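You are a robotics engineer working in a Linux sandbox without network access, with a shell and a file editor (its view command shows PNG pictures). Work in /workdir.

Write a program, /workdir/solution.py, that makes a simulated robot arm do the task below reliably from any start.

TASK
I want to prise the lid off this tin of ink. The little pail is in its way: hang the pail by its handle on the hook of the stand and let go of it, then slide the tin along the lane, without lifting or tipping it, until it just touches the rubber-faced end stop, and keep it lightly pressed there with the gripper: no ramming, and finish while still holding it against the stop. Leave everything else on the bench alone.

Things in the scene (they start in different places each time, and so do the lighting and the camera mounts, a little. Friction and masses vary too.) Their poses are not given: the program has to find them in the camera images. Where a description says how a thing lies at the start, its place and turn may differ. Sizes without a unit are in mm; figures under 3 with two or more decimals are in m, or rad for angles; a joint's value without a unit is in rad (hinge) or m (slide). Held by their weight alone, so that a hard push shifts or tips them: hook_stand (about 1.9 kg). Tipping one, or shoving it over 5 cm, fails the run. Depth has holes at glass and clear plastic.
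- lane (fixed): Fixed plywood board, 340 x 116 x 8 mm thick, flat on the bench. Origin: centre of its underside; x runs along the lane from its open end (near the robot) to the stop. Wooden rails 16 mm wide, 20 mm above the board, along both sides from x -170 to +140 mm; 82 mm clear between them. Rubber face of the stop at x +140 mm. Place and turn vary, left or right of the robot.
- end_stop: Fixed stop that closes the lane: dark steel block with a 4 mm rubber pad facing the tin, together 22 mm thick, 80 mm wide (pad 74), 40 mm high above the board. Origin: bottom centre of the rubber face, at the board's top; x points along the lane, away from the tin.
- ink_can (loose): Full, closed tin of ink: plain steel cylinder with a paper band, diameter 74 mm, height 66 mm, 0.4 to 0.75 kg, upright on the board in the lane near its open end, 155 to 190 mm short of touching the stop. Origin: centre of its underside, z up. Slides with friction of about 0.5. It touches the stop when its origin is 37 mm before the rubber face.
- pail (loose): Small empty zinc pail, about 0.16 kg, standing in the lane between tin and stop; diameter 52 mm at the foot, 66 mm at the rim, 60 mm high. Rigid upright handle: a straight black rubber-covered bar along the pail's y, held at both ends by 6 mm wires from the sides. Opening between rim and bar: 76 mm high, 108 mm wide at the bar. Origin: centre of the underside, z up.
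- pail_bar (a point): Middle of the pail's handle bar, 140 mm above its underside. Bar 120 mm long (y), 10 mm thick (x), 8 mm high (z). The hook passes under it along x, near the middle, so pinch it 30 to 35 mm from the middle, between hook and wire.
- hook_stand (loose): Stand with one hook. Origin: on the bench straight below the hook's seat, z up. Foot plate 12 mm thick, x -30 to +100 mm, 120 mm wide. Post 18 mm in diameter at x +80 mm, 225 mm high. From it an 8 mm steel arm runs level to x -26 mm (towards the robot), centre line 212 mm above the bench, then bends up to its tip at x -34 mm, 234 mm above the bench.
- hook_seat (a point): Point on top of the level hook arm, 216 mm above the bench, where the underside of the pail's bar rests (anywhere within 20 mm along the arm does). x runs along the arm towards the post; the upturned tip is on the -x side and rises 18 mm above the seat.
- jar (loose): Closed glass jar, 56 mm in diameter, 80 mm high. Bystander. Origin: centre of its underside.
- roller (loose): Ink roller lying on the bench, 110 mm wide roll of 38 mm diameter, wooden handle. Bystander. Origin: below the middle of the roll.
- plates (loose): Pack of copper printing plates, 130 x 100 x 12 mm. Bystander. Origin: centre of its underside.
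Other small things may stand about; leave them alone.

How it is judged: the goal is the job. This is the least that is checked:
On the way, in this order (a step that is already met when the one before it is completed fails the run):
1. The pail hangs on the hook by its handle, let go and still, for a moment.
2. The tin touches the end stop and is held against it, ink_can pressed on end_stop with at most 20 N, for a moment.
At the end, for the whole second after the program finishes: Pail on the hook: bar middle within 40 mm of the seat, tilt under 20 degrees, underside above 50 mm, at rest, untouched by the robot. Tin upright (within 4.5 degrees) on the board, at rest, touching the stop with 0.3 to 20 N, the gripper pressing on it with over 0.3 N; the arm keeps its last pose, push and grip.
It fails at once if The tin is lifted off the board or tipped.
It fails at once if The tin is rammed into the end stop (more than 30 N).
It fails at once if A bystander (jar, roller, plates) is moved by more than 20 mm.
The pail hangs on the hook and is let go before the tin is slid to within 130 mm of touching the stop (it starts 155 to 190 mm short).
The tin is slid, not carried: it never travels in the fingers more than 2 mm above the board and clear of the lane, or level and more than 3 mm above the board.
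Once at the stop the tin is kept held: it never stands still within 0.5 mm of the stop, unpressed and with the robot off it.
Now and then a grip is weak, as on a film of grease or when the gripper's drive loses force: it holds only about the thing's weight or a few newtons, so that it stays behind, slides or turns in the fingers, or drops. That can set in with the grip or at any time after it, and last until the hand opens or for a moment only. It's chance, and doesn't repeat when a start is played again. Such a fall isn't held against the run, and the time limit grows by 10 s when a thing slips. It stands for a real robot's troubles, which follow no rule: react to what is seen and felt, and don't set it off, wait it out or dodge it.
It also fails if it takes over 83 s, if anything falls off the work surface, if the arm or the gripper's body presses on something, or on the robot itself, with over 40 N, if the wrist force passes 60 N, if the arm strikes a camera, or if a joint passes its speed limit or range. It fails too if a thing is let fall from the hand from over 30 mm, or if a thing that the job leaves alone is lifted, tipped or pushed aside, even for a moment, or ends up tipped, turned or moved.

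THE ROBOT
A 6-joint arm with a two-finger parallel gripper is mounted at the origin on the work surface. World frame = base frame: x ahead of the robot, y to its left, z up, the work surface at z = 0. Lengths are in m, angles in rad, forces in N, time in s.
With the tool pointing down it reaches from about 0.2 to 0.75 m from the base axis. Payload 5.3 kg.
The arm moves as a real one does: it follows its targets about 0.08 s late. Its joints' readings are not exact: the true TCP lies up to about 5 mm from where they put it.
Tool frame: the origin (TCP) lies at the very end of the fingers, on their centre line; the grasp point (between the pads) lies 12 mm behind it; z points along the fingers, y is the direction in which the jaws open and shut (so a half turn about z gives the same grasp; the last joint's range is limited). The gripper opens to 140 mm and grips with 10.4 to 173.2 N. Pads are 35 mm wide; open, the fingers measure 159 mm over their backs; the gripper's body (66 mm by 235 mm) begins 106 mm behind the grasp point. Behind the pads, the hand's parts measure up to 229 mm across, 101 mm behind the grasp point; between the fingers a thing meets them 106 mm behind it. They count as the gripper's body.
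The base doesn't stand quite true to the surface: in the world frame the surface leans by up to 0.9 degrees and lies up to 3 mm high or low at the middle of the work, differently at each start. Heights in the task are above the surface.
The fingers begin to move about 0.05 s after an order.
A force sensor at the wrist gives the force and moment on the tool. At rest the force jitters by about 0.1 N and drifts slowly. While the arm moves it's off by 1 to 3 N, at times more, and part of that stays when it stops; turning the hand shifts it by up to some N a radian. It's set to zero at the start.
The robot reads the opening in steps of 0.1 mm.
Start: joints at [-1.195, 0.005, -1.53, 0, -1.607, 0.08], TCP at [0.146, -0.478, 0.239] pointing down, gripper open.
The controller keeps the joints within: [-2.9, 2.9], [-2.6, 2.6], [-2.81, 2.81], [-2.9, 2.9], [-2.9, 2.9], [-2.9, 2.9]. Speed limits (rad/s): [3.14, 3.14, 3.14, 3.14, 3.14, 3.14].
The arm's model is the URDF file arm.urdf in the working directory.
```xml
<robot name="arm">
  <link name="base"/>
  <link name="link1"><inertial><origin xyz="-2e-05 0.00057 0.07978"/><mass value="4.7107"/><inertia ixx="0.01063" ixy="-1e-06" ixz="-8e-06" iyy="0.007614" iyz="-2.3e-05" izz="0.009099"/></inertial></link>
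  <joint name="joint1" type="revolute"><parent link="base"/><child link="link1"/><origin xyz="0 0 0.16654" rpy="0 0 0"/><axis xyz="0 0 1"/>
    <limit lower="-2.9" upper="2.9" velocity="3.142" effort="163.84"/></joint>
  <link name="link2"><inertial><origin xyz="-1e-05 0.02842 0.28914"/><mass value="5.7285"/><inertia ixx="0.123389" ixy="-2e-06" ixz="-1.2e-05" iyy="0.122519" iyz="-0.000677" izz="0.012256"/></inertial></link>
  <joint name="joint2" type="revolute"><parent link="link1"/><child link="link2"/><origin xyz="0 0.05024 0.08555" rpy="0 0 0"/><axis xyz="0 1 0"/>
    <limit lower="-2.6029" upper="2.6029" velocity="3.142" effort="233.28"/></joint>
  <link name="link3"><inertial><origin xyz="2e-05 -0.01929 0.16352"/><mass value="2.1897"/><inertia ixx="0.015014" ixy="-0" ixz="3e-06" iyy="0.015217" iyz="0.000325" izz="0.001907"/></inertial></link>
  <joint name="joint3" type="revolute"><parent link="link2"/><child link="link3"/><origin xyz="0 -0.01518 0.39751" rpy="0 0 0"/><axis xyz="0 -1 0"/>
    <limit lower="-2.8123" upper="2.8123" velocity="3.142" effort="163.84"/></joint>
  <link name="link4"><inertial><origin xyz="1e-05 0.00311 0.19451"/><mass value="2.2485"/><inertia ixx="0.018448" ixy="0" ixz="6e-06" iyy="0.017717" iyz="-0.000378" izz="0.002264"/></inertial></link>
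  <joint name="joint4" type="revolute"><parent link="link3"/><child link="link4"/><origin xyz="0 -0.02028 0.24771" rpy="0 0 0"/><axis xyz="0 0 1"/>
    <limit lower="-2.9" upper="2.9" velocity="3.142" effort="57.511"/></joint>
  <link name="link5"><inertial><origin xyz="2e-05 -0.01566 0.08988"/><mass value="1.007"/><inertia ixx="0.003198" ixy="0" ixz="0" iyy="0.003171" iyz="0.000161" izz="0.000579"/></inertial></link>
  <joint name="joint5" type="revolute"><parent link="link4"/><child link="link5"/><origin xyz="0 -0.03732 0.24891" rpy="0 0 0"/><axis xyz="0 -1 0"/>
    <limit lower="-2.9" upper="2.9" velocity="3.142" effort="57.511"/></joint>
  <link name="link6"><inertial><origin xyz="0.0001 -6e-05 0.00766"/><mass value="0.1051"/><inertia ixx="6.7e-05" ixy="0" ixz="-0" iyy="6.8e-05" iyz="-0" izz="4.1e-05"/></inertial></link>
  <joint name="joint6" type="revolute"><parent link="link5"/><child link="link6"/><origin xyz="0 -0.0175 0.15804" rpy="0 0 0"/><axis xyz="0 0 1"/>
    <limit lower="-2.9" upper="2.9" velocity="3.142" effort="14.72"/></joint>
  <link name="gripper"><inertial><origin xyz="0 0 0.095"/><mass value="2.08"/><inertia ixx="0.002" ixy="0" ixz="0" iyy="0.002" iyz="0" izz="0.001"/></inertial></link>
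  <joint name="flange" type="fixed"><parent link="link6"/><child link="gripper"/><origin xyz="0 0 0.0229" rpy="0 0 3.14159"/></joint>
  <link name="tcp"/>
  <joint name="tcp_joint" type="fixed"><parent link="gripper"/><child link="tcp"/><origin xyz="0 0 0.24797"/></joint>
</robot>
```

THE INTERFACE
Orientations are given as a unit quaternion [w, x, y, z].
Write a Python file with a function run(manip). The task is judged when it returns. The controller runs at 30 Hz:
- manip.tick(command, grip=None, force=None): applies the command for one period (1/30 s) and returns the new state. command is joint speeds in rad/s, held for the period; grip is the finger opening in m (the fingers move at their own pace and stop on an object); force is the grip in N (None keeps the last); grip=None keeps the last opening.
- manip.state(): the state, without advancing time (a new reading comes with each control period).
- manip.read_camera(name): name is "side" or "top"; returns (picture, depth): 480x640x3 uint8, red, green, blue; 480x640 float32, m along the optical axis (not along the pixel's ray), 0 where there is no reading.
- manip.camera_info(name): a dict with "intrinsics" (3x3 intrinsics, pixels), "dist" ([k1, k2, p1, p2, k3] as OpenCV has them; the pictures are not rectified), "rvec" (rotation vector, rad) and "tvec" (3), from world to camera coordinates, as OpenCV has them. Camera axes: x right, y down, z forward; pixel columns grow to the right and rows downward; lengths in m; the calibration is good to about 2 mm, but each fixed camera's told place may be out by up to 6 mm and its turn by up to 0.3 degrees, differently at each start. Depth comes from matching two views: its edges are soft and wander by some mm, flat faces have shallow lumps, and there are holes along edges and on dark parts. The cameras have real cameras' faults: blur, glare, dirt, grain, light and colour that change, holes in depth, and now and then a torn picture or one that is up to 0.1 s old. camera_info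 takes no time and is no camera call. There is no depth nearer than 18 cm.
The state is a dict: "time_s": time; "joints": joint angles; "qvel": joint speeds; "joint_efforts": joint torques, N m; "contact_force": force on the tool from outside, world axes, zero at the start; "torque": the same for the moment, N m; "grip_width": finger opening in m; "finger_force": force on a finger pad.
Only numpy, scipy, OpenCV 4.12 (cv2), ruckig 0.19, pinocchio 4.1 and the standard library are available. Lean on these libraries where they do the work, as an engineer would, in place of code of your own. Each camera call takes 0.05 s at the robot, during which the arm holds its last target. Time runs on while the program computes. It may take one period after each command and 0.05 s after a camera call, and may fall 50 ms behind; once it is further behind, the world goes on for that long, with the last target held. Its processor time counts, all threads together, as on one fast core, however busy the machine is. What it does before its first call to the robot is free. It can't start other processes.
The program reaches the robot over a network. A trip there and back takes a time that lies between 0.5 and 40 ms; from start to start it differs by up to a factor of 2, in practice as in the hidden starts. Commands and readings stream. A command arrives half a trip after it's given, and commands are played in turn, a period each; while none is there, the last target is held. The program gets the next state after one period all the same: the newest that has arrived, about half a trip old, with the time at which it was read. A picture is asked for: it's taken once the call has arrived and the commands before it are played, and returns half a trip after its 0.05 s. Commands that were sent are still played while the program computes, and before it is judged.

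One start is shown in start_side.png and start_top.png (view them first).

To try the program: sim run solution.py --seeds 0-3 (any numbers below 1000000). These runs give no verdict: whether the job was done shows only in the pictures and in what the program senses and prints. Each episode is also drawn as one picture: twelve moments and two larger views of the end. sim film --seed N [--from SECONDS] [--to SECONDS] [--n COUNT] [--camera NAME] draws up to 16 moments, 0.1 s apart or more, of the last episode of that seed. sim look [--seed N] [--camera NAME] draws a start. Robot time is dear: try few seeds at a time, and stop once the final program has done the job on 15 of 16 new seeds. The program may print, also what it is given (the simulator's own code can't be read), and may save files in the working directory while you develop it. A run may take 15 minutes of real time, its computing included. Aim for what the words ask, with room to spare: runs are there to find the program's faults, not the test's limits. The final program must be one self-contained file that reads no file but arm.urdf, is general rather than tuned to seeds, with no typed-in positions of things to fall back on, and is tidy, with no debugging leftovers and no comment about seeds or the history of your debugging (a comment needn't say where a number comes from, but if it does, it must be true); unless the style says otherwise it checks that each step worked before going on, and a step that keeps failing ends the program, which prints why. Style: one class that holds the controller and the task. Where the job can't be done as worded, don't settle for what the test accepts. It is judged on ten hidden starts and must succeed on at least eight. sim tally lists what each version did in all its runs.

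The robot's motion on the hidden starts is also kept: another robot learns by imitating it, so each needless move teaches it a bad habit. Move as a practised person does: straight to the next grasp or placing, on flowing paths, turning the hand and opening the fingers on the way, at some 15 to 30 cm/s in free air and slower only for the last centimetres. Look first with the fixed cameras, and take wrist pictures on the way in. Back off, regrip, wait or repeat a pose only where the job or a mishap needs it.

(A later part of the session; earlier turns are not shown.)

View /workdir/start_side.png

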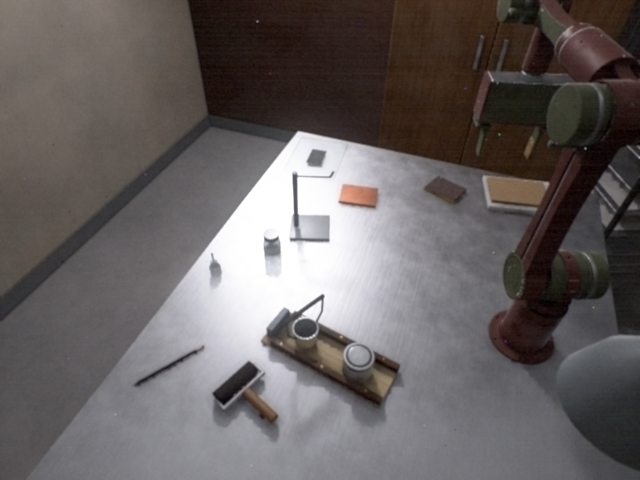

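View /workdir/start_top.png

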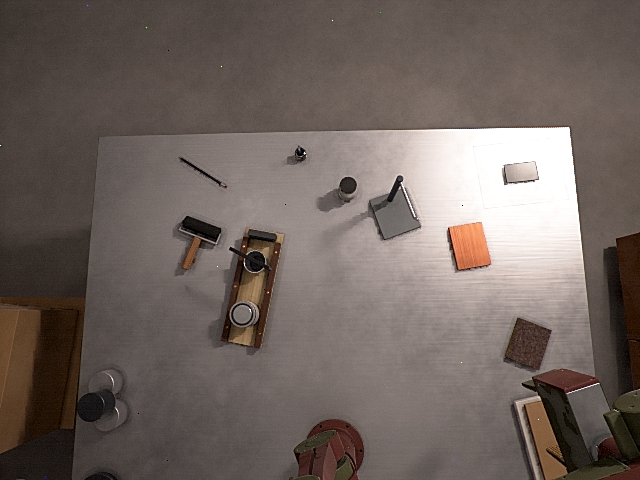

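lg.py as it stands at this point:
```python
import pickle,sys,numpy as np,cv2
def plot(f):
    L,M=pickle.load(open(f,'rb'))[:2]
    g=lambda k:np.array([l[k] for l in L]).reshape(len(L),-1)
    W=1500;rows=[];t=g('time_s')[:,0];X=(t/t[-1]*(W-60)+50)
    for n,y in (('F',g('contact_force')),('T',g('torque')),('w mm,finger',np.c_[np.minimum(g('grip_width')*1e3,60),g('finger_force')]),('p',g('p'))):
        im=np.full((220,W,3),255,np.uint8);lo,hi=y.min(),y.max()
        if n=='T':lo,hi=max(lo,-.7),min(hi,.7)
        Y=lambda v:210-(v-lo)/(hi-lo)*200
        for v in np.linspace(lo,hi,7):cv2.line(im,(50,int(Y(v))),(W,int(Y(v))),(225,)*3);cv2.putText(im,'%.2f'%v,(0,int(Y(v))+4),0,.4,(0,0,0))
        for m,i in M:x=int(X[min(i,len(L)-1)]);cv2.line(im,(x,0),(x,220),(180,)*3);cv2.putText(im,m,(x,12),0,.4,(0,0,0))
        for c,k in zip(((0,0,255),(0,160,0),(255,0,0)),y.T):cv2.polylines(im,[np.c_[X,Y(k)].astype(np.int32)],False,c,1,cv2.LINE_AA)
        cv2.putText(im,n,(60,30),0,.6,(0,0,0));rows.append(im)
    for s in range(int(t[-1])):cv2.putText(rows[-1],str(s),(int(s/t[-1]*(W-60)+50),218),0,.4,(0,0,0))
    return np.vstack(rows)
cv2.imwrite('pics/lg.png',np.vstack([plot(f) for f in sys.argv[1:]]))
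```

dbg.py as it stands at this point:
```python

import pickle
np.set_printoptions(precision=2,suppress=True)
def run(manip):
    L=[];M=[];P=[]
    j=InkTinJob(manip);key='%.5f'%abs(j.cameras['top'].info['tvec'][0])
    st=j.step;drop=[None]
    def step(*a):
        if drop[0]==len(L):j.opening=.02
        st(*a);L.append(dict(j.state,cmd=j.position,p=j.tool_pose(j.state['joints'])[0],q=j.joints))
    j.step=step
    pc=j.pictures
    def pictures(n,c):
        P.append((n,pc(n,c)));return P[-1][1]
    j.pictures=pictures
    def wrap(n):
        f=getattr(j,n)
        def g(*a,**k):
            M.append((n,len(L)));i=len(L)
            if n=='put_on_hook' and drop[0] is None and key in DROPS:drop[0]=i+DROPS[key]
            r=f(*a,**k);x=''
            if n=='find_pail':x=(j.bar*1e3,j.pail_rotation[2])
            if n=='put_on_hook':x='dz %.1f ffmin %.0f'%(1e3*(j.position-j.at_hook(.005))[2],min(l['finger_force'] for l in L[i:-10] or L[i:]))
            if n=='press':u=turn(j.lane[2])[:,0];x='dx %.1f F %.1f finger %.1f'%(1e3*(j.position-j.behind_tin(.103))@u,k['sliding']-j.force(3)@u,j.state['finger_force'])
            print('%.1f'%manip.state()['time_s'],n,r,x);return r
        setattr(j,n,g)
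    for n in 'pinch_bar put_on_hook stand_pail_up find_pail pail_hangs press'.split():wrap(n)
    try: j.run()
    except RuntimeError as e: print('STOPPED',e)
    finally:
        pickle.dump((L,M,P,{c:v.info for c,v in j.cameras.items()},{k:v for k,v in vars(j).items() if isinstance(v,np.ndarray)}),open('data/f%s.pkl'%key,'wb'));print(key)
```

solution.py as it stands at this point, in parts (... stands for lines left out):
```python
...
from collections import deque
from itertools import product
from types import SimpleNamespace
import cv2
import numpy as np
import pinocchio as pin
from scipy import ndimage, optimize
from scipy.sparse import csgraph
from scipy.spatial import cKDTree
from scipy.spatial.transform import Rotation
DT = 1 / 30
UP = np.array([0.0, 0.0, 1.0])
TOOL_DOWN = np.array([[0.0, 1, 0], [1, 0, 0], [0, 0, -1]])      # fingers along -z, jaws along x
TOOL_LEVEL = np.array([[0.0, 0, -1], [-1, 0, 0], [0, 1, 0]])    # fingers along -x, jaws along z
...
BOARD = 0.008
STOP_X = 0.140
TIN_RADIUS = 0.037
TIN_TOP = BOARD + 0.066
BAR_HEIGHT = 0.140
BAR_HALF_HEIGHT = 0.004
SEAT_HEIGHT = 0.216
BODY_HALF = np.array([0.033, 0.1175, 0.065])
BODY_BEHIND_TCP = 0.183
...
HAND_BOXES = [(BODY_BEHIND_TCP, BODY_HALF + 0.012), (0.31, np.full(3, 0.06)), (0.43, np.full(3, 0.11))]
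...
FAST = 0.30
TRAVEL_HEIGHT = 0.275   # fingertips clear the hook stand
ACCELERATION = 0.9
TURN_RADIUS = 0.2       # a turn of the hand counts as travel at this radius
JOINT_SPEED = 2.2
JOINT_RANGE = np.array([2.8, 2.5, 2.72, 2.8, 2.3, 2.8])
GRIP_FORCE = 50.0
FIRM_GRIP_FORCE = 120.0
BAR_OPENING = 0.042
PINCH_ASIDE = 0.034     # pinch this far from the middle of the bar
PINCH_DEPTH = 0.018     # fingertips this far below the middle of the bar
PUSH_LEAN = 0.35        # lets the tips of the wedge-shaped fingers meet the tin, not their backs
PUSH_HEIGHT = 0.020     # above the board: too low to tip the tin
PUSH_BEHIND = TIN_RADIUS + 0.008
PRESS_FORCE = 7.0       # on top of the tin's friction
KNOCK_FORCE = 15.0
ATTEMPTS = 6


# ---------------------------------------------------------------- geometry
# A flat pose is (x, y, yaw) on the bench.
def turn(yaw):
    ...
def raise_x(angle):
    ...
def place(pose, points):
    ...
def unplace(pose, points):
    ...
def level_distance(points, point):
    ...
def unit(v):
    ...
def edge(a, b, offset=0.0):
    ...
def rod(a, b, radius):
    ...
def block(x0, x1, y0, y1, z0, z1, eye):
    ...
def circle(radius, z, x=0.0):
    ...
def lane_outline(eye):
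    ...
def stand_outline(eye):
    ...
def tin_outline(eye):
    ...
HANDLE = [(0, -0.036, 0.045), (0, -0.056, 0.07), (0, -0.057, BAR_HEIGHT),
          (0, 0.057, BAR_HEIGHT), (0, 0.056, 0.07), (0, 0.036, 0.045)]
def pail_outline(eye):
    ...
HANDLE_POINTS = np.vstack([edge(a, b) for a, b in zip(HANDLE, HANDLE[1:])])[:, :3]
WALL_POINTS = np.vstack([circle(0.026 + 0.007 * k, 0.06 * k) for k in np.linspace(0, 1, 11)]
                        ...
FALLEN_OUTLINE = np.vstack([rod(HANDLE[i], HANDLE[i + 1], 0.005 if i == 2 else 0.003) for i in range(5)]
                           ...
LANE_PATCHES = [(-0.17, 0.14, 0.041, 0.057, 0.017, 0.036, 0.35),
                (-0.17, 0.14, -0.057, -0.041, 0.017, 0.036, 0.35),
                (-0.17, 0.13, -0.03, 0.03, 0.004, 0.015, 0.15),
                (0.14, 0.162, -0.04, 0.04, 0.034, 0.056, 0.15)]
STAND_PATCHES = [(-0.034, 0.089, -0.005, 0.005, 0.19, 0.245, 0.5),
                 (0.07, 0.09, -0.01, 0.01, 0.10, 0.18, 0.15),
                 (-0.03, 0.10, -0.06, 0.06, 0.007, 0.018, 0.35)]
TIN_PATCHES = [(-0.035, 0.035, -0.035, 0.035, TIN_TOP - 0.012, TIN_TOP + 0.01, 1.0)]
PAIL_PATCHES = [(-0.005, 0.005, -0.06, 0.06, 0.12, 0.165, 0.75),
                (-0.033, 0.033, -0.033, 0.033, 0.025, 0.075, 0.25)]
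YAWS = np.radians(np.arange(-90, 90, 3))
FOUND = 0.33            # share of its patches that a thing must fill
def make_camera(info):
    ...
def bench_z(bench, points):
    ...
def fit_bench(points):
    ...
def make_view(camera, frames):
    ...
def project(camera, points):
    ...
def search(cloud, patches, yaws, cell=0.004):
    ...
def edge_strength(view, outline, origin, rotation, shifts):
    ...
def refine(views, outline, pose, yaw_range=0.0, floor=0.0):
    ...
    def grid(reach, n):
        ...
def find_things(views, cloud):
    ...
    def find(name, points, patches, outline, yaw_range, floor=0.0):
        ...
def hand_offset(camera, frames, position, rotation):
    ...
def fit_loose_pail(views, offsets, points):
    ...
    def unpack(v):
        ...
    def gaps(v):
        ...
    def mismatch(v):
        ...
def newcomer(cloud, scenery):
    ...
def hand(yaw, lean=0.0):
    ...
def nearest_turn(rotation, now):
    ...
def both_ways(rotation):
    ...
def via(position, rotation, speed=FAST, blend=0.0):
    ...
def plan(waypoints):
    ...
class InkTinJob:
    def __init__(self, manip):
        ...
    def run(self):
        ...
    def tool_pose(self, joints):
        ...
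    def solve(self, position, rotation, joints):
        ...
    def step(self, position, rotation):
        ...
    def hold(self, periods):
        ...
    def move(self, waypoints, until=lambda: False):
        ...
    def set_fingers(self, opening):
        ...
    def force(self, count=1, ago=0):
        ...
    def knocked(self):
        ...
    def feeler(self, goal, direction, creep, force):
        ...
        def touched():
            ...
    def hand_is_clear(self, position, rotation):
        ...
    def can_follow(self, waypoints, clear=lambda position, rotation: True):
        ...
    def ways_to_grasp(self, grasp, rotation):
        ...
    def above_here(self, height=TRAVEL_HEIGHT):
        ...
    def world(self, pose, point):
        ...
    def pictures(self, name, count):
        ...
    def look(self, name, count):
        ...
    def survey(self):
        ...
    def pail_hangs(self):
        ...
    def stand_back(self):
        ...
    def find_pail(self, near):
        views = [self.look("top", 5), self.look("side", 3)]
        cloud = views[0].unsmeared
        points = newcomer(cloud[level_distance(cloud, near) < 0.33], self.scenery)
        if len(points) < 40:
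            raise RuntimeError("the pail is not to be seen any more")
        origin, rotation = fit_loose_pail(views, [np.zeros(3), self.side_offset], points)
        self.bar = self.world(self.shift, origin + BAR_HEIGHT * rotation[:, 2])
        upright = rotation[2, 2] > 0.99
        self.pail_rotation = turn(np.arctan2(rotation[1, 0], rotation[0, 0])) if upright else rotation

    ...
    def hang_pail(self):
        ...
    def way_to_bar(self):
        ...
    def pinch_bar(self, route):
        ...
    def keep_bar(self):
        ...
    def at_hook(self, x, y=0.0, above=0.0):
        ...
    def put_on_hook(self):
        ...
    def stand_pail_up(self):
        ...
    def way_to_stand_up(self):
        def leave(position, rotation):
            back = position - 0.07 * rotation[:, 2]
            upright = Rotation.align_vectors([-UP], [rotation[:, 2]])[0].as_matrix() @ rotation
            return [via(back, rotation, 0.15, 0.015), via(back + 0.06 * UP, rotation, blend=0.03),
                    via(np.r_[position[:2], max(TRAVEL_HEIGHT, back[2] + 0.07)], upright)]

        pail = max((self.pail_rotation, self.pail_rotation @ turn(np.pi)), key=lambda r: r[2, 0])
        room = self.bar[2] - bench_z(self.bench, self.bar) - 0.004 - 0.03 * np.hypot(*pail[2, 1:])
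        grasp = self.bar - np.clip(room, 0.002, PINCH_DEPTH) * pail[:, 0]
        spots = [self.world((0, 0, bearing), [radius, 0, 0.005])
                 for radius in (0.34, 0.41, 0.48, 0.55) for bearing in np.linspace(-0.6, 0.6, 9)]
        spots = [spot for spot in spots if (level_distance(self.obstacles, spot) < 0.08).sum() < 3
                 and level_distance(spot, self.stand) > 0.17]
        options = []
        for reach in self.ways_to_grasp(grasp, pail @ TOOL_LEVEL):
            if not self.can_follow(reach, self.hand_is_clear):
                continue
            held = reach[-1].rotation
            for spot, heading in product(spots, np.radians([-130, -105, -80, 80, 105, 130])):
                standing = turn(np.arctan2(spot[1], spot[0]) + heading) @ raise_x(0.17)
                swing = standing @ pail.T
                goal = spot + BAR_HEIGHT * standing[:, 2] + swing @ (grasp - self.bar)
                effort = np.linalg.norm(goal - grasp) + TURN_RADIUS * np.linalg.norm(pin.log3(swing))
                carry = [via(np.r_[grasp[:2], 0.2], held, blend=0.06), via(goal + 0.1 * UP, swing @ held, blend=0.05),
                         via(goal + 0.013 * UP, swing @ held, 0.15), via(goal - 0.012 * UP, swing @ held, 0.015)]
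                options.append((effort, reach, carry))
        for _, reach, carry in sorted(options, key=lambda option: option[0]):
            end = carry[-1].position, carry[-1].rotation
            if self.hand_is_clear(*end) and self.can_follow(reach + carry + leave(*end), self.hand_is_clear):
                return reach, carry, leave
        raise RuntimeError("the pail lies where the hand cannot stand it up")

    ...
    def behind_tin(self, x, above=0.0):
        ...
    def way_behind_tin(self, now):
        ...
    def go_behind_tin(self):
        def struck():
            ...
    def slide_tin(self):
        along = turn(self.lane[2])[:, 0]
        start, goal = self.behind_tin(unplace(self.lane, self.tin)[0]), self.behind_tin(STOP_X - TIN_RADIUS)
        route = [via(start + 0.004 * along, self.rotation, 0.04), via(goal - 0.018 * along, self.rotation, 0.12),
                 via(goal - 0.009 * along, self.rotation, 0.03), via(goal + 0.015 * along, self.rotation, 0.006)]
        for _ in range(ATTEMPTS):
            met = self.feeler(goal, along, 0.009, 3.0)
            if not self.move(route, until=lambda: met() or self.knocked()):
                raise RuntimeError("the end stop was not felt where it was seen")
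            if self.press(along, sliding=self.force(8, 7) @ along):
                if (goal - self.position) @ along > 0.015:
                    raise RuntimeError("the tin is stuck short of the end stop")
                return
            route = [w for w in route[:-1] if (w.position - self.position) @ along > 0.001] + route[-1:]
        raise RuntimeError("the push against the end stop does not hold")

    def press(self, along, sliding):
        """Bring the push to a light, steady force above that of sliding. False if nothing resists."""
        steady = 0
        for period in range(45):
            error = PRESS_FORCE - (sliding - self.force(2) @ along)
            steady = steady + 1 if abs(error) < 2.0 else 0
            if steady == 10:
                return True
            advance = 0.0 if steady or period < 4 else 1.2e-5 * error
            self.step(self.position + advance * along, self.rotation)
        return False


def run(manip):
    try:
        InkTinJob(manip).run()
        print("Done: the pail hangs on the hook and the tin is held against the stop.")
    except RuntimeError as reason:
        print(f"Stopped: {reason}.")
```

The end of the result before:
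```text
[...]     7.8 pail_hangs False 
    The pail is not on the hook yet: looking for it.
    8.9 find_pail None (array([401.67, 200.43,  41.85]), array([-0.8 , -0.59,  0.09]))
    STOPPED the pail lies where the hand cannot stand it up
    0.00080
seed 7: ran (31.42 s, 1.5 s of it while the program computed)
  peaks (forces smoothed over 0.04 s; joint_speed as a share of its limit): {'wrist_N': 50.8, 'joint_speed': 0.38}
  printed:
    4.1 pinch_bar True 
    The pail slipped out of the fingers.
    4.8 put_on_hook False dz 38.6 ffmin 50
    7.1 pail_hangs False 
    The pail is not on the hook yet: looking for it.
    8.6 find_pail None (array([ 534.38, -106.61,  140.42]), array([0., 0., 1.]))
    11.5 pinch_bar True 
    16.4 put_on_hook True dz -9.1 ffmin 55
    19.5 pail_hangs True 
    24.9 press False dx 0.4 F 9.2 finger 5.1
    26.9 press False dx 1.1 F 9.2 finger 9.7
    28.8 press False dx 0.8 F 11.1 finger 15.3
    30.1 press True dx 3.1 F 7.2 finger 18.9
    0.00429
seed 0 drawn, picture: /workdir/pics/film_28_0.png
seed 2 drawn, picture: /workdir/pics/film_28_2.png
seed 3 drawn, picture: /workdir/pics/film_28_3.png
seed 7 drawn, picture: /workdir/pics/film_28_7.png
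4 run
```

```bash
cd /workdir; python3 lg.py data/f0.00429.pkl; python3 - <<'E'
import pickle,numpy as np
np.set_printoptions(precision=2,suppress=True)
L,M=pickle.load(open('data/f0.00429.pkl','rb'))[:2]
i=[i for n,i in M if n=='press'][0]
for l in L[i-12:i+48]:print(round(l['time_s'],2),l['cmd']*1e3,(l['p']-l['cmd'])*1e3,l['contact_force'],round(l['finger_force'],1))
E
```

View /workdir/pics/lg.png

View /workdir/pics/film_28_0.png

```text
23.02 [ 539.96 -103.07   28.58] [ 0.02 -0.04  0.56] [-1.77 -0.93 -0.41] 0.6
23.05 [ 540.16 -103.1    28.58] [ 0.03 -0.03  0.57] [-1.91 -0.91 -0.47] 0.6
23.08 [ 540.36 -103.13   28.58] [ 0.02 -0.04  0.57] [-1.94 -0.94 -0.41] 0.6
23.12 [ 540.55 -103.16   28.58] [ 0.01 -0.03  0.55] [-1.89 -0.82 -0.42] 0.6
23.15 [ 540.75 -103.19   28.58] [ 0.03 -0.03  0.57] [-1.81 -0.73 -0.4 ] 0.6
23.18 [ 540.95 -103.22   28.58] [ 0.02 -0.03  0.55] [-1.8  -0.78 -0.26] 0.6
23.22 [ 541.15 -103.26   28.58] [ 0.02 -0.04  0.55] [-1.78 -0.74 -0.41] 0.6
23.25 [ 541.34 -103.29   28.58] [ 0.03 -0.03  0.57] [-1.74 -0.83 -0.37] 0.6
23.28 [ 541.54 -103.32   28.58] [ 0.03 -0.04  0.57] [-1.77 -0.98 -0.68] 0.6
23.32 [ 541.74 -103.35   28.58] [-0.07 -0.02  0.49] [-3.18 -0.71 -0.47] 1.3
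23.35 [ 541.94 -103.38   28.58] [-0.17  0.    0.41] [-4.43 -0.54  0.79] 1.9
23.38 [ 542.13 -103.41   28.58] [-0.28  0.01  0.34] [-6.5  -0.05  2.18] 2.9
23.42 [ 542.13 -103.41   28.58] [-0.18 -0.01  0.29] [-8.46  0.41  3.86] 4.0
23.45 [ 542.13 -103.41   28.58] [-0.11 -0.03  0.26] [-10.07   0.62   5.15] 4.7
23.48 [ 542.13 -103.41   28.58] [-0.09 -0.03  0.25] [-10.77   0.73   5.83] 5.1
23.52 [ 542.13 -103.41   28.58] [-0.09 -0.02  0.23] [-10.93   0.78   5.89] 5.1
23.55 [ 542.11 -103.41   28.58] [-0.06 -0.04  0.23] [-11.02   0.84   5.88] 5.1
23.58 [ 542.08 -103.4    28.58] [-0.03 -0.03  0.24] [-11.03   0.78   5.86] 5.1
23.62 [ 542.05 -103.4    28.58] [ 0.01 -0.04  0.24] [-10.97   0.79   5.81] 5.1
23.65 [ 542.03 -103.4    28.58] [ 0.02 -0.05  0.24] [-11.01   0.79   5.89] 5.1
23.68 [ 542.   -103.39   28.58] [ 0.06 -0.05  0.25] [-10.98   0.81   5.84] 5.1
23.72 [ 541.97 -103.39   28.58] [ 0.07 -0.06  0.23] [-11.03   0.73   5.85] 5.1
23.75 [ 541.95 -103.38   28.58] [ 0.11 -0.06  0.25] [-10.96   0.82   5.94] 5.1
23.78 [ 541.92 -103.38   28.58] [ 0.13 -0.06  0.23] [-11.     0.75   5.87] 5.1
23.82 [ 541.89 -103.37   28.58] [ 0.15 -0.06  0.23] [-11.09   0.83   5.87] 5.1
23.85 [ 541.86 -103.37   28.58] [ 0.19 -0.08  0.25] [-10.95   0.75   5.87] 5.1
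23.88 [ 541.84 -103.37   28.58] [ 0.21 -0.08  0.23] [-11.01   0.88   5.89] 5.1
23.92 [ 541.81 -103.36   28.58] [ 0.25 -0.08  0.26] [-11.04   0.73   5.87] 5.1
23.95 [ 541.78 -103.36   28.58] [ 0.25 -0.08  0.23] [-10.96   0.73   5.83] 5.1
23.98 [ 541.76 -103.35   28.58] [ 0.3  -0.08  0.24] [-11.     0.76   5.86] 5.1
24.02 [ 541.73 -103.35   28.58] [ 0.33 -0.09  0.24] [-11.     0.81   5.85] 5.1
24.05 [ 541.7  -103.34   28.58] [ 0.36 -0.1   0.25] [-11.02   0.77   5.94] 5.1
24.08 [ 541.67 -103.34   28.58] [ 0.37 -0.1   0.23] [-11.06   0.78   5.81] 5.1
24.12 [ 541.65 -103.34   28.58] [ 0.4  -0.11  0.23] [-10.89   0.75   5.92] 5.1
24.15 [ 541.62 -103.33   28.58] [ 0.44 -0.1   0.25] [-11.01   0.74   5.86] 5.1
24.18 [ 541.59 -103.33   28.58] [ 0.46 -0.12  0.25] [-11.     0.75   5.88] 5.1
24.22 [ 541.57 -103.32   28.58] [ 0.49 -0.13  0.24] [-11.01   0.82   5.92] 5.1
24.25 [ 541.54 -103.32   28.58] [ 0.51 -0.13  0.25] [-10.93   0.87   5.85] 5.1
24.28 [ 541.51 -103.31   28.58] [ 0.54 -0.13  0.24] [-10.97   0.79   5.89] 5.1
24.32 [ 541.49 -103.31   28.58] [ 0.57 -0.14  0.25] [-11.     0.83   5.98] 5.1
24.35 [ 541.46 -103.31   28.58] [ 0.6  -0.14  0.25] [-10.93   0.83   5.83] 5.1
24.38 [ 541.43 -103.3    28.58] [ 0.63 -0.15  0.25] [-10.95   0.74   5.89] 5.1
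24.42 [ 541.41 -103.3    28.58] [ 0.64 -0.15  0.24] [-10.96   0.85   5.99] 5.1
24.45 [ 541.38 -103.29   28.58] [ 0.67 -0.16  0.24] [-11.02   0.83   5.86] 5.1
24.48 [ 541.35 -103.29   28.58] [ 0.7  -0.16  0.24] [-11.     0.77   5.8 ] 5.1
24.52 [ 541.33 -103.28   28.58] [ 0.73 -0.15  0.24] [-10.97   0.75   5.85] 5.1
24.55 [ 541.3  -103.28   28.58] [ 0.77 -0.16  0.25] [-11.06   0.74   5.82] 5.1
24.58 [ 541.27 -103.28   28.58] [ 0.76 -0.17  0.23] [-10.97   0.8    5.82] 5.1
24.62 [ 541.25 -103.27   28.58] [ 0.8  -0.17  0.24] [-10.96   0.79   5.8 ] 5.1
24.65 [ 541.22 -103.27   28.58] [ 0.83 -0.18  0.24] [-10.94   0.88   5.88] 5.1
24.68 [ 541.19 -103.26   28.58] [ 0.84 -0.19  0.23] [-10.96   0.75   5.84] 5.1
24.72 [ 541.17 -103.26   28.58] [ 0.89 -0.19  0.24] [-10.98   0.74   5.9 ] 5.1
24.75 [ 541.14 -103.25   28.58] [ 0.91 -0.19  0.25] [-10.97   0.77   5.88] 5.1
24.78 [ 541.11 -103.25   28.58] [ 0.93 -0.19  0.23] [-11.06   0.79   5.9 ] 5.1
24.82 [ 541.09 -103.25   28.58] [ 0.96 -0.2   0.24] [-10.95   0.8    5.97] 5.1
24.85 [ 541.06 -103.24   28.58] [ 0.98 -0.19  0.23] [-10.98   0.86   5.9 ] 5.1
24.88 [ 541.03 -103.24   28.58] [ 1.03 -0.2   0.25] [-10.92   0.75   5.93] 5.1
24.92 [ 541.06 -103.24   28.58] [ 0.99 -0.19  0.25] [-10.92   0.76   5.87] 5.1
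24.95 [ 541.13 -103.25   28.58] [ 0.92 -0.19  0.24] [-10.96   0.83   5.88] 5.1
24.98 [ 541.23 -103.27   28.58] [ 0.82 -0.17  0.23] [-11.04   0.76   5.81] 5.1
```

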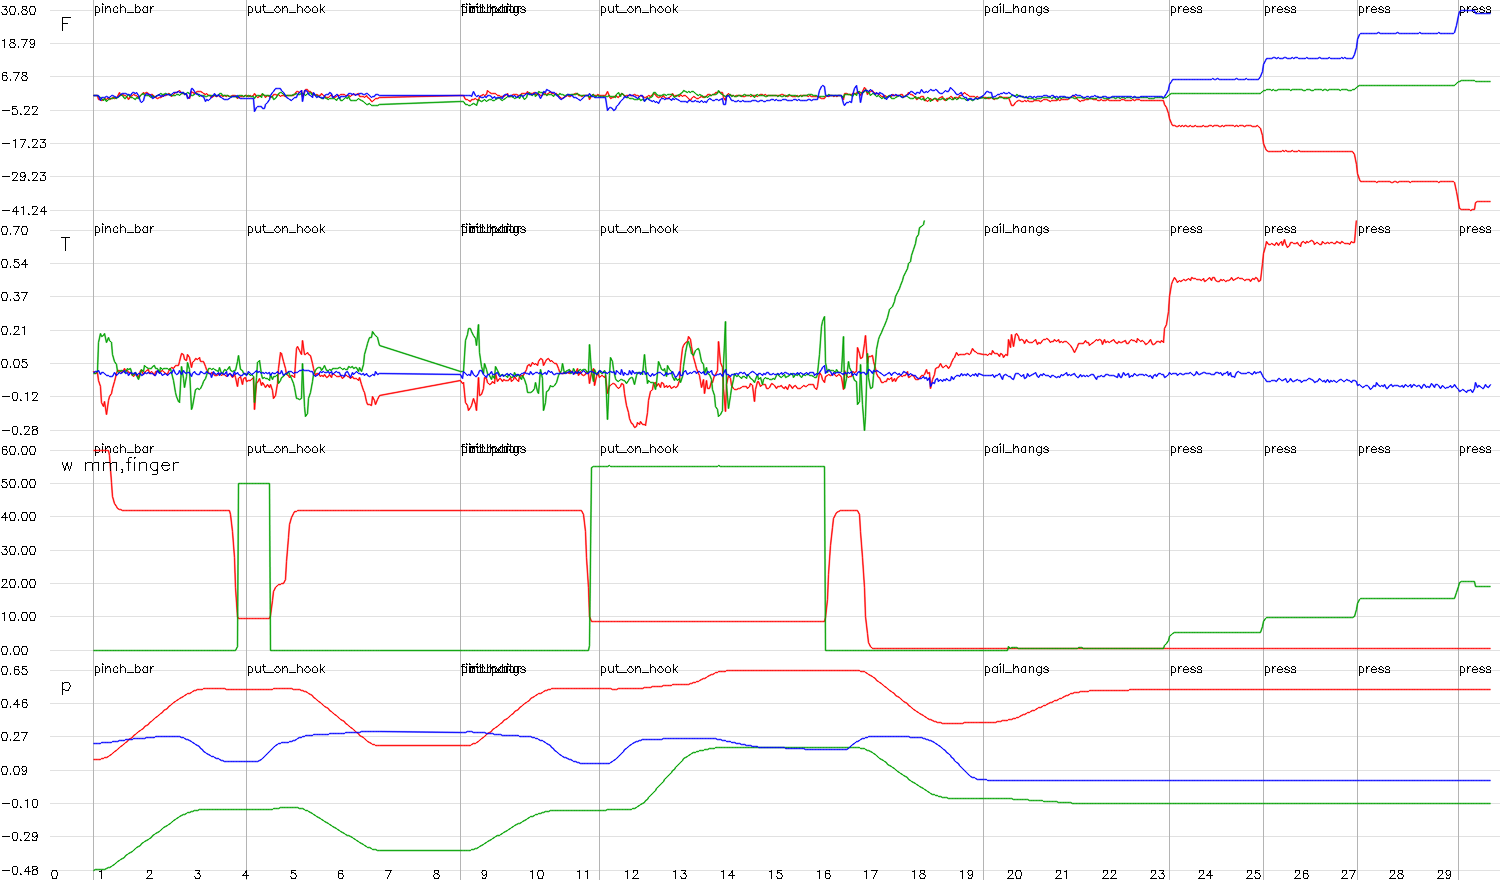

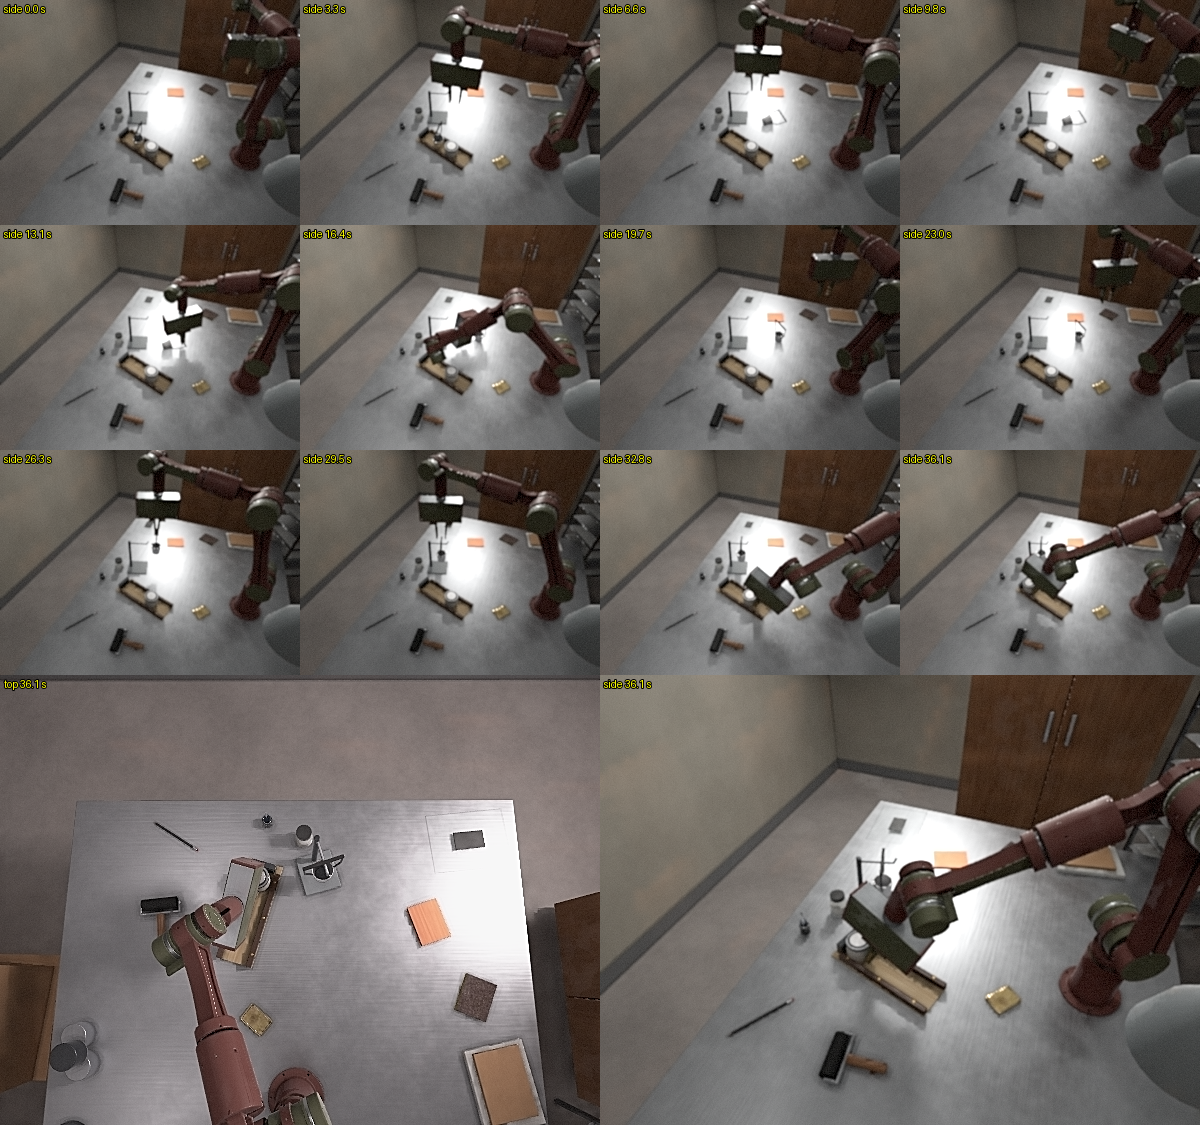

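```bash
cd /workdir; python3 - <<'E'
s=open('solution.py').read()
def rep(a,b):
    global s
    assert s.count(a)==1,a
    s=s.replace(a,b)
a=s.index('    def press(self');b=s.index('\n\ndef run(manip)')
s=s[:a]+'''    def press(self, along, sliding):
        """Bring the push to a light, steady force above that of sliding. False if nothing resists."""
        def push():
            return sliding - self.force(2) @ along

        self.hold(5)
        if push() < 1.5:
            return False
        steady = 0
        for _ in range(120):
            sense = int(push() < PRESS_FORCE[0]) - int(push() > PRESS_FORCE[1])
            steady = 0 if sense else steady + 1
            if steady == 8:
                return True
            self.step(self.position + sense * 0.002 * DT * along, self.rotation)
        raise RuntimeError("the push against the end stop does not settle")
'''+s[b:]
rep("PRESS_FORCE = 7.0       # on top","PRESS_FORCE = (4, 12)   # least and most, on top")
rep("PINCH_DEPTH = 0.018","PINCH_DEPTH = 0.016")
rep("along, 0.009, 3.0)","along, 0.009, 2.5)")
rep('''        self.bar = self.world(self.shift, origin + BAR_HEIGHT * rotation[:, 2])
        upright = rotation[2, 2] > 0.99
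        self.pail_rotation = turn(np.arctan2(rotation[1, 0], rotation[0, 0])) if upright else rotation
''','''        if rotation[2, 2] > 0.99:       # standing: its height follows from what it stands on
            rotation = turn(np.arctan2(rotation[1, 0], rotation[0, 0]))
            origin[2] = self.floor_height(origin + self.shift)
        self.bar, self.pail_rotation = self.world(self.shift, origin + BAR_HEIGHT * rotation[:, 2]), rotation

    def floor_height(self, point):
        if (abs(unplace(self.lane, point)[:2]) < [0.17, 0.058]).all():
            return BOARD
        return 0.012 if (abs(unplace(self.stand, point)[:2] - [0.035, 0]) < [0.065, 0.06]).all() else 0.0
''')
rep('''        pail = max((self.pail_rotation, self.pail_rotation @ turn(np.pi)), key=lambda r: r[2, 0])
        room = self.bar[2] - bench_z(self.bench, self.bar) - 0.004 - 0.03 * np.hypot(*pail[2, 1:])
''','''        # However the pail has rolled about its axis, the fingers come from as nearly above as they can.
        pail = self.pail_rotation @ turn(np.arctan2(self.pail_rotation[2, 1], self.pail_rotation[2, 0]))
        room = self.bar[2] - bench_z(self.bench, self.bar) - self.floor_height(self.bar) - 0.008
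''')
open('solution.py','w').write(s)
E
sed -i 's/pickle.dump((L,M,P,/pickle.dump((L,M,[(n,f[:3]) for n,f in P[:2]+P[4:6]],/' dbg.py
cat > off.py <<'E'
import pickle,sys,time
from solution import *
def job(f):
    L,M,P,C,V=pickle.load(open(f,'rb'))
    j=InkTinJob(SimpleNamespace(camera_info=C.get,state=lambda:L[-1]));vars(j).update(V);return j
rng=np.random.default_rng(0)
for f in sys.argv[1:]:
    j=job(f)
    for i in range(16):
        if i:
            h=rng.uniform(-180,180);j.pail_rotation=Rotation.from_euler('ZYZ',[h,84,rng.uniform(-30,30)],degrees=True).as_matrix()
            j.bar=np.array([rng.uniform(.25,.6),rng.uniform(-.1,.1),.04])
        t=time.process_time()
        try:r=j.way_to_stand_up();o=r[1][-1].position.round(2)
        except RuntimeError as e:o='NO'
        print(j.bar.round(2),j.pail_rotation[:,2].round(2),o,round(time.process_time()-t,2))
E
OMP_NUM_THREADS=1 python3 off.py data/f0.02321.pkl data/f0.00080.pkl
```

```text
[0.47 0.29 0.08] [-0.77  0.57  0.3 ] [0.39 0.16 0.13] 0.08
[ 0.26 -0.1   0.04] [0.65 0.75 0.1 ] [ 0.33 -0.12  0.13] 0.07
[0.46 0.05 0.04] [-0.39  0.92  0.1 ] [0.49 0.04 0.13] 0.07
[ 0.54 -0.1   0.04] [0.96 0.27 0.1 ] [ 0.57 -0.06  0.13] 0.08
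[ 0.51 -0.06  0.04] [-0.62  0.78  0.1 ] [ 0.4  -0.02  0.13] 0.11
[ 0.35 -0.02  0.04] [-0.65  0.75  0.1 ] [0.33 0.04 0.13] 0.12
[0.48 0.03 0.04] [-0.98 -0.18  0.1 ] [ 0.54 -0.04  0.13] 0.1
[0.6  0.1  0.04] [0.74 0.66 0.1 ] [0.56 0.12 0.13] 0.09
[ 0.49 -0.02  0.04] [0.39 0.91 0.1 ] [ 0.47 -0.03  0.13] 0.09
[ 0.43 -0.04  0.04] [-0.66 -0.75  0.1 ] [ 0.42 -0.04  0.13] 0.08
[ 0.58 -0.03  0.04] [ 0.99 -0.09  0.1 ] [ 0.58 -0.03  0.13] 0.07
[ 0.46 -0.03  0.04] [0.9  0.43 0.1 ] [ 0.43 -0.04  0.13] 0.08
[0.33 0.02 0.04] [ 0.77 -0.63  0.1 ] [0.37 0.02 0.13] 0.07
[ 0.53 -0.05  0.04] [-0.86 -0.5   0.1 ] [ 0.54 -0.04  0.13] 0.1
[ 0.37 -0.07  0.04] [-0.71  0.7   0.1 ] [ 0.4  -0.02  0.13] 0.07
[ 0.33 -0.09  0.04] [ 0.95 -0.31  0.1 ] [ 0.36 -0.08  0.13] 0.07
[0.4  0.2  0.04] [-0.38  0.92  0.09] [0.37 0.16 0.13] 0.07
[0.28 0.02 0.04] [ 0.82 -0.56  0.1 ] [0.37 0.02 0.13] 0.09
[0.32 0.09 0.04] [ 0.3  -0.95  0.1 ] [0.35 0.01 0.13] 0.07
[0.47 0.09 0.04] [ 0.66 -0.75  0.1 ] [0.5  0.05 0.13] 0.07
[ 0.42 -0.01  0.04] [ 0.93 -0.36  0.1 ] [ 0.44 -0.03  0.13] 0.09
[ 0.58 -0.01  0.04] [0.72 0.68 0.1 ] [0.43 0.09 0.13] 0.06
[0.44 0.06 0.04] [-0.05  0.99  0.1 ] [0.39 0.1  0.13] 0.06
[0.5  0.09 0.04] [ 0.85 -0.51  0.1 ] [0.5  0.05 0.13] 0.09
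[0.57 0.09 0.04] [-0.75 -0.66  0.1 ] NO 0.02
[0.59 0.09 0.04] [-0.99 -0.09  0.1 ] [0.46 0.11 0.13] 0.11
[0.56 0.06 0.04] [-0.59 -0.8   0.1 ] [0.49 0.04 0.13] 0.08
[0.53 0.08 0.04] [ 0.99 -0.12  0.1 ] [0.5  0.05 0.13] 0.1
[0.4  0.09 0.04] [ 0.1  -0.99  0.1 ] [0.4  0.08 0.13] 0.06
[ 0.47 -0.09  0.04] [-0.96 -0.25  0.1 ] [ 0.33 -0.04  0.13] 0.07
[0.52 0.   0.04] [0.19 0.98 0.1 ] [0.43 0.09 0.13] 0.06
[ 0.54 -0.09  0.04] [-0.9   0.43  0.1 ] [0.46 0.11 0.13] 0.1
```

```bash
cd /workdir; (cat solution.py dbg.py; echo "DROPS={'0.02321':22,'0.00080':40,'0.00429':14,'0.00250':68,'0.02264':27}") > try.py; sim run try.py --seeds 2,3,5,6,7
```

```text
seed 2: ran (54.02 s, 3.07 s of it while the program computed)
  peaks (forces smoothed over 0.04 s; joint_speed as a share of its limit): {'wrist_N': 8.53, 'joint_speed': 0.63}
  printed:
    5.7 pinch_bar True 
    The pail slipped out of the fingers.
    6.7 put_on_hook False dz 54.1 ffmin 25
    9.1 pail_hangs False 
    The pail is not on the hook yet: looking for it.
    10.2 find_pail None (array([707.38, 278.93, 112.66]), array([-0.28,  0.77,  0.57]))
    14.2 pinch_bar True 
    20.2 stand_pail_up None 
    22.5 pail_hangs False 
    The pail is not on the hook yet: looking for it.
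    23.7 find_pail None (array([719.28,  76.07,  47.87]), array([-0.81, -0.59,  0.02]))
    27.9 pinch_bar True 
    34.1 stand_pail_up None 
    36.4 pail_hangs False 
    The pail is not on the hook yet: looking for it.
    37.8 find_pail None (array([549.65, -17.36, 141.91]), array([0., 0., 1.]))
    40.5 pinch_bar True 
    44.9 put_on_hook True dz 0.6 ffmin 50
    48.4 pail_hangs True 
    52.7 press True dx 1.6 F 5.6 finger 3.5
    0.02321
seed 3: ran (39.03 s, 2.33 s of it while the program computed)
  peaks (forces smoothed over 0.04 s; joint_speed as a share of its limit): {'wrist_N': 12.79, 'joint_speed': 0.46}
  printed:
    3.9 pinch_bar True 
    The pail slipped out of the fingers.
    5.6 put_on_hook False dz 52.9 ffmin 50
    7.7 pail_hangs False 
    The pail is not on the hook yet: looking for it.
    8.9 find_pail None (array([310.61, 147.47,  39.72]), array([1.  , 0.02, 0.06]))
    13.8 pinch_bar True 
    19.8 stand_pail_up None 
    22.2 pail_hangs False 
    The pail is not on the hook yet: looking for it.
    23.7 find_pail None (array([363.21, 183.42, 138.09]), array([0., 0., 1.]))
    26.6 pinch_bar True 
    30.5 put_on_hook True dz 5.1 ffmin 11
    33.7 pail_hangs True 
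    37.7 press True dx -0.7 F 7.6 finger 4.7
    0.00080
seed 5: ran (40.75 s, 2.27 s of it while the program computed)
  peaks (forces smoothed over 0.04 s; joint_speed as a share of its limit): {'wrist_N': 11.71, 'joint_speed': 0.45}
  printed:
    4.0 pinch_bar True 
    The pail slipped out of the fingers.
    6.6 put_on_hook False dz 54.2 ffmin 50
    9.1 pail_hangs False 
    The pail is not on the hook yet: looking for it.
    10.2 find_pail None (array([211.58, 267.01,  41.15]), array([ 1.  , -0.  ,  0.06]))
    15.5 pinch_bar True 
    21.9 stand_pail_up None 
    24.0 pail_hangs False 
    The pail is not on the hook yet: looking for it.
    25.5 find_pail None (array([475.66,  77.1 , 140.41]), array([0., 0., 1.]))
    28.1 pinch_bar True 
    32.7 put_on_hook True dz -1.7 ffmin 50
    35.5 pail_hangs True 
    39.5 press True dx 0.4 F 8.8 finger 4.9
    0.00250
seed 6: ran (11.26 s, 1.16 s of it while the program computed)
  peaks (forces smoothed over 0.04 s; joint_speed as a share of its limit): {'wrist_N': 4.27, 'joint_speed': 0.23}
  printed:
    5.4 pinch_bar True 
    The pail slipped out of the fingers.
    6.6 put_on_hook False dz 54.2 ffmin 50
    8.8 pail_hangs False 
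    The pail is not on the hook yet: looking for it.
    9.9 find_pail None (array([548.18, -33.91,  38.91]), array([1.  , 0.04, 0.08]))
    STOPPED the pail lies where the hand cannot stand it up
    0.02264
seed 7: ran (24.28 s, 1.43 s of it while the program computed)
  peaks (forces smoothed over 0.04 s; joint_speed as a share of its limit): {'wrist_N': 10.03, 'joint_speed': 0.38}
  printed:
    4.0 pinch_bar True 
    The pail slipped out of the fingers.
    4.8 put_on_hook False dz 38.6 ffmin 50
    7.0 pail_hangs False 
    The pail is not on the hook yet: looking for it.
    8.5 find_pail None (array([533.23, -97.98, 148.59]), array([0., 0., 1.]))
    11.4 pinch_bar True 
    15.8 put_on_hook True dz -1.5 ffmin 50
    18.8 pail_hangs True 
    23.0 press True dx 0.9 F 7.8 finger 4.5
    0.00429
seed 2 drawn, picture: /workdir/pics/film_33_2.png
seed 3 drawn, picture: /workdir/pics/film_33_3.png
seed 5 drawn, picture: /workdir/pics/film_33_5.png
seed 6 drawn, picture: /workdir/pics/film_33_6.png
seed 7 drawn, picture: /workdir/pics/film_33_7.png
5 run
```

```bash
cd /workdir; python3 lg.py data/f0.02321.pkl data/f0.00080.pkl; python3 - <<'E'
from off import *
np.set_printoptions(precision=3,suppress=True)
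j=job('data/f0.02264.pkl');print(j.bar,j.pail_rotation,j.stand)
pail = j.pail_rotation @ turn(np.arctan2(j.pail_rotation[2, 1], j.pail_rotation[2, 0]))
for r in j.ways_to_grasp(j.bar-.016*UP,pail@TOOL_LEVEL):
    print(j.can_follow(r),j.can_follow(r,j.hand_is_clear))
    w=r[-1];m=w.position-.183*w.rotation[:,2];print(j.obstacles[(abs((j.obstacles-m)@w.rotation)<BODY_HALF+.012).all(1)][:12])
E
sim film --seed 2 --from 13.5 --to 20 --n 12 --camera side
```

View /workdir/pics/lg.png

```text
[ 0.548 -0.034  0.039] [[ 0.027 -0.982  0.184]
 [ 0.091 -0.181 -0.979]
 [ 0.995  0.043  0.085]] [ 0.452 -0.155  0.015]
True False
[[ 0.528 -0.152  0.184]
 [ 0.528 -0.152  0.208]
 [ 0.528 -0.152  0.216]
 [ 0.528 -0.152  0.224]
 [ 0.528 -0.144  0.144]
 [ 0.528 -0.144  0.152]
 [ 0.528 -0.144  0.16 ]
 [ 0.528 -0.144  0.168]
 [ 0.528 -0.144  0.184]
 [ 0.528 -0.144  0.192]
 [ 0.528 -0.144  0.2  ]
 [ 0.528 -0.144  0.208]]
False False
[[ 0.528 -0.152  0.184]
 [ 0.528 -0.152  0.208]
 [ 0.528 -0.152  0.216]
 [ 0.528 -0.152  0.224]
 [ 0.528 -0.144  0.144]
 [ 0.528 -0.144  0.152]
 [ 0.528 -0.144  0.16 ]
 [ 0.528 -0.144  0.168]
 [ 0.528 -0.144  0.184]
 [ 0.528 -0.144  0.192]
 [ 0.528 -0.144  0.2  ]
 [ 0.528 -0.144  0.208]]
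False False
[[ 0.528 -0.152  0.184]
 [ 0.528 -0.152  0.208]
 [ 0.528 -0.152  0.216]
 [ 0.528 -0.152  0.224]
 [ 0.528 -0.144  0.144]
 [ 0.528 -0.144  0.152]
 [ 0.528 -0.144  0.16 ]
 [ 0.528 -0.144  0.168]
 [ 0.528 -0.144  0.184]
 [ 0.528 -0.144  0.192]
 [ 0.528 -0.144  0.2  ]
 [ 0.528 -0.144  0.208]]
picture: /workdir/pics/part_1_2.png
```

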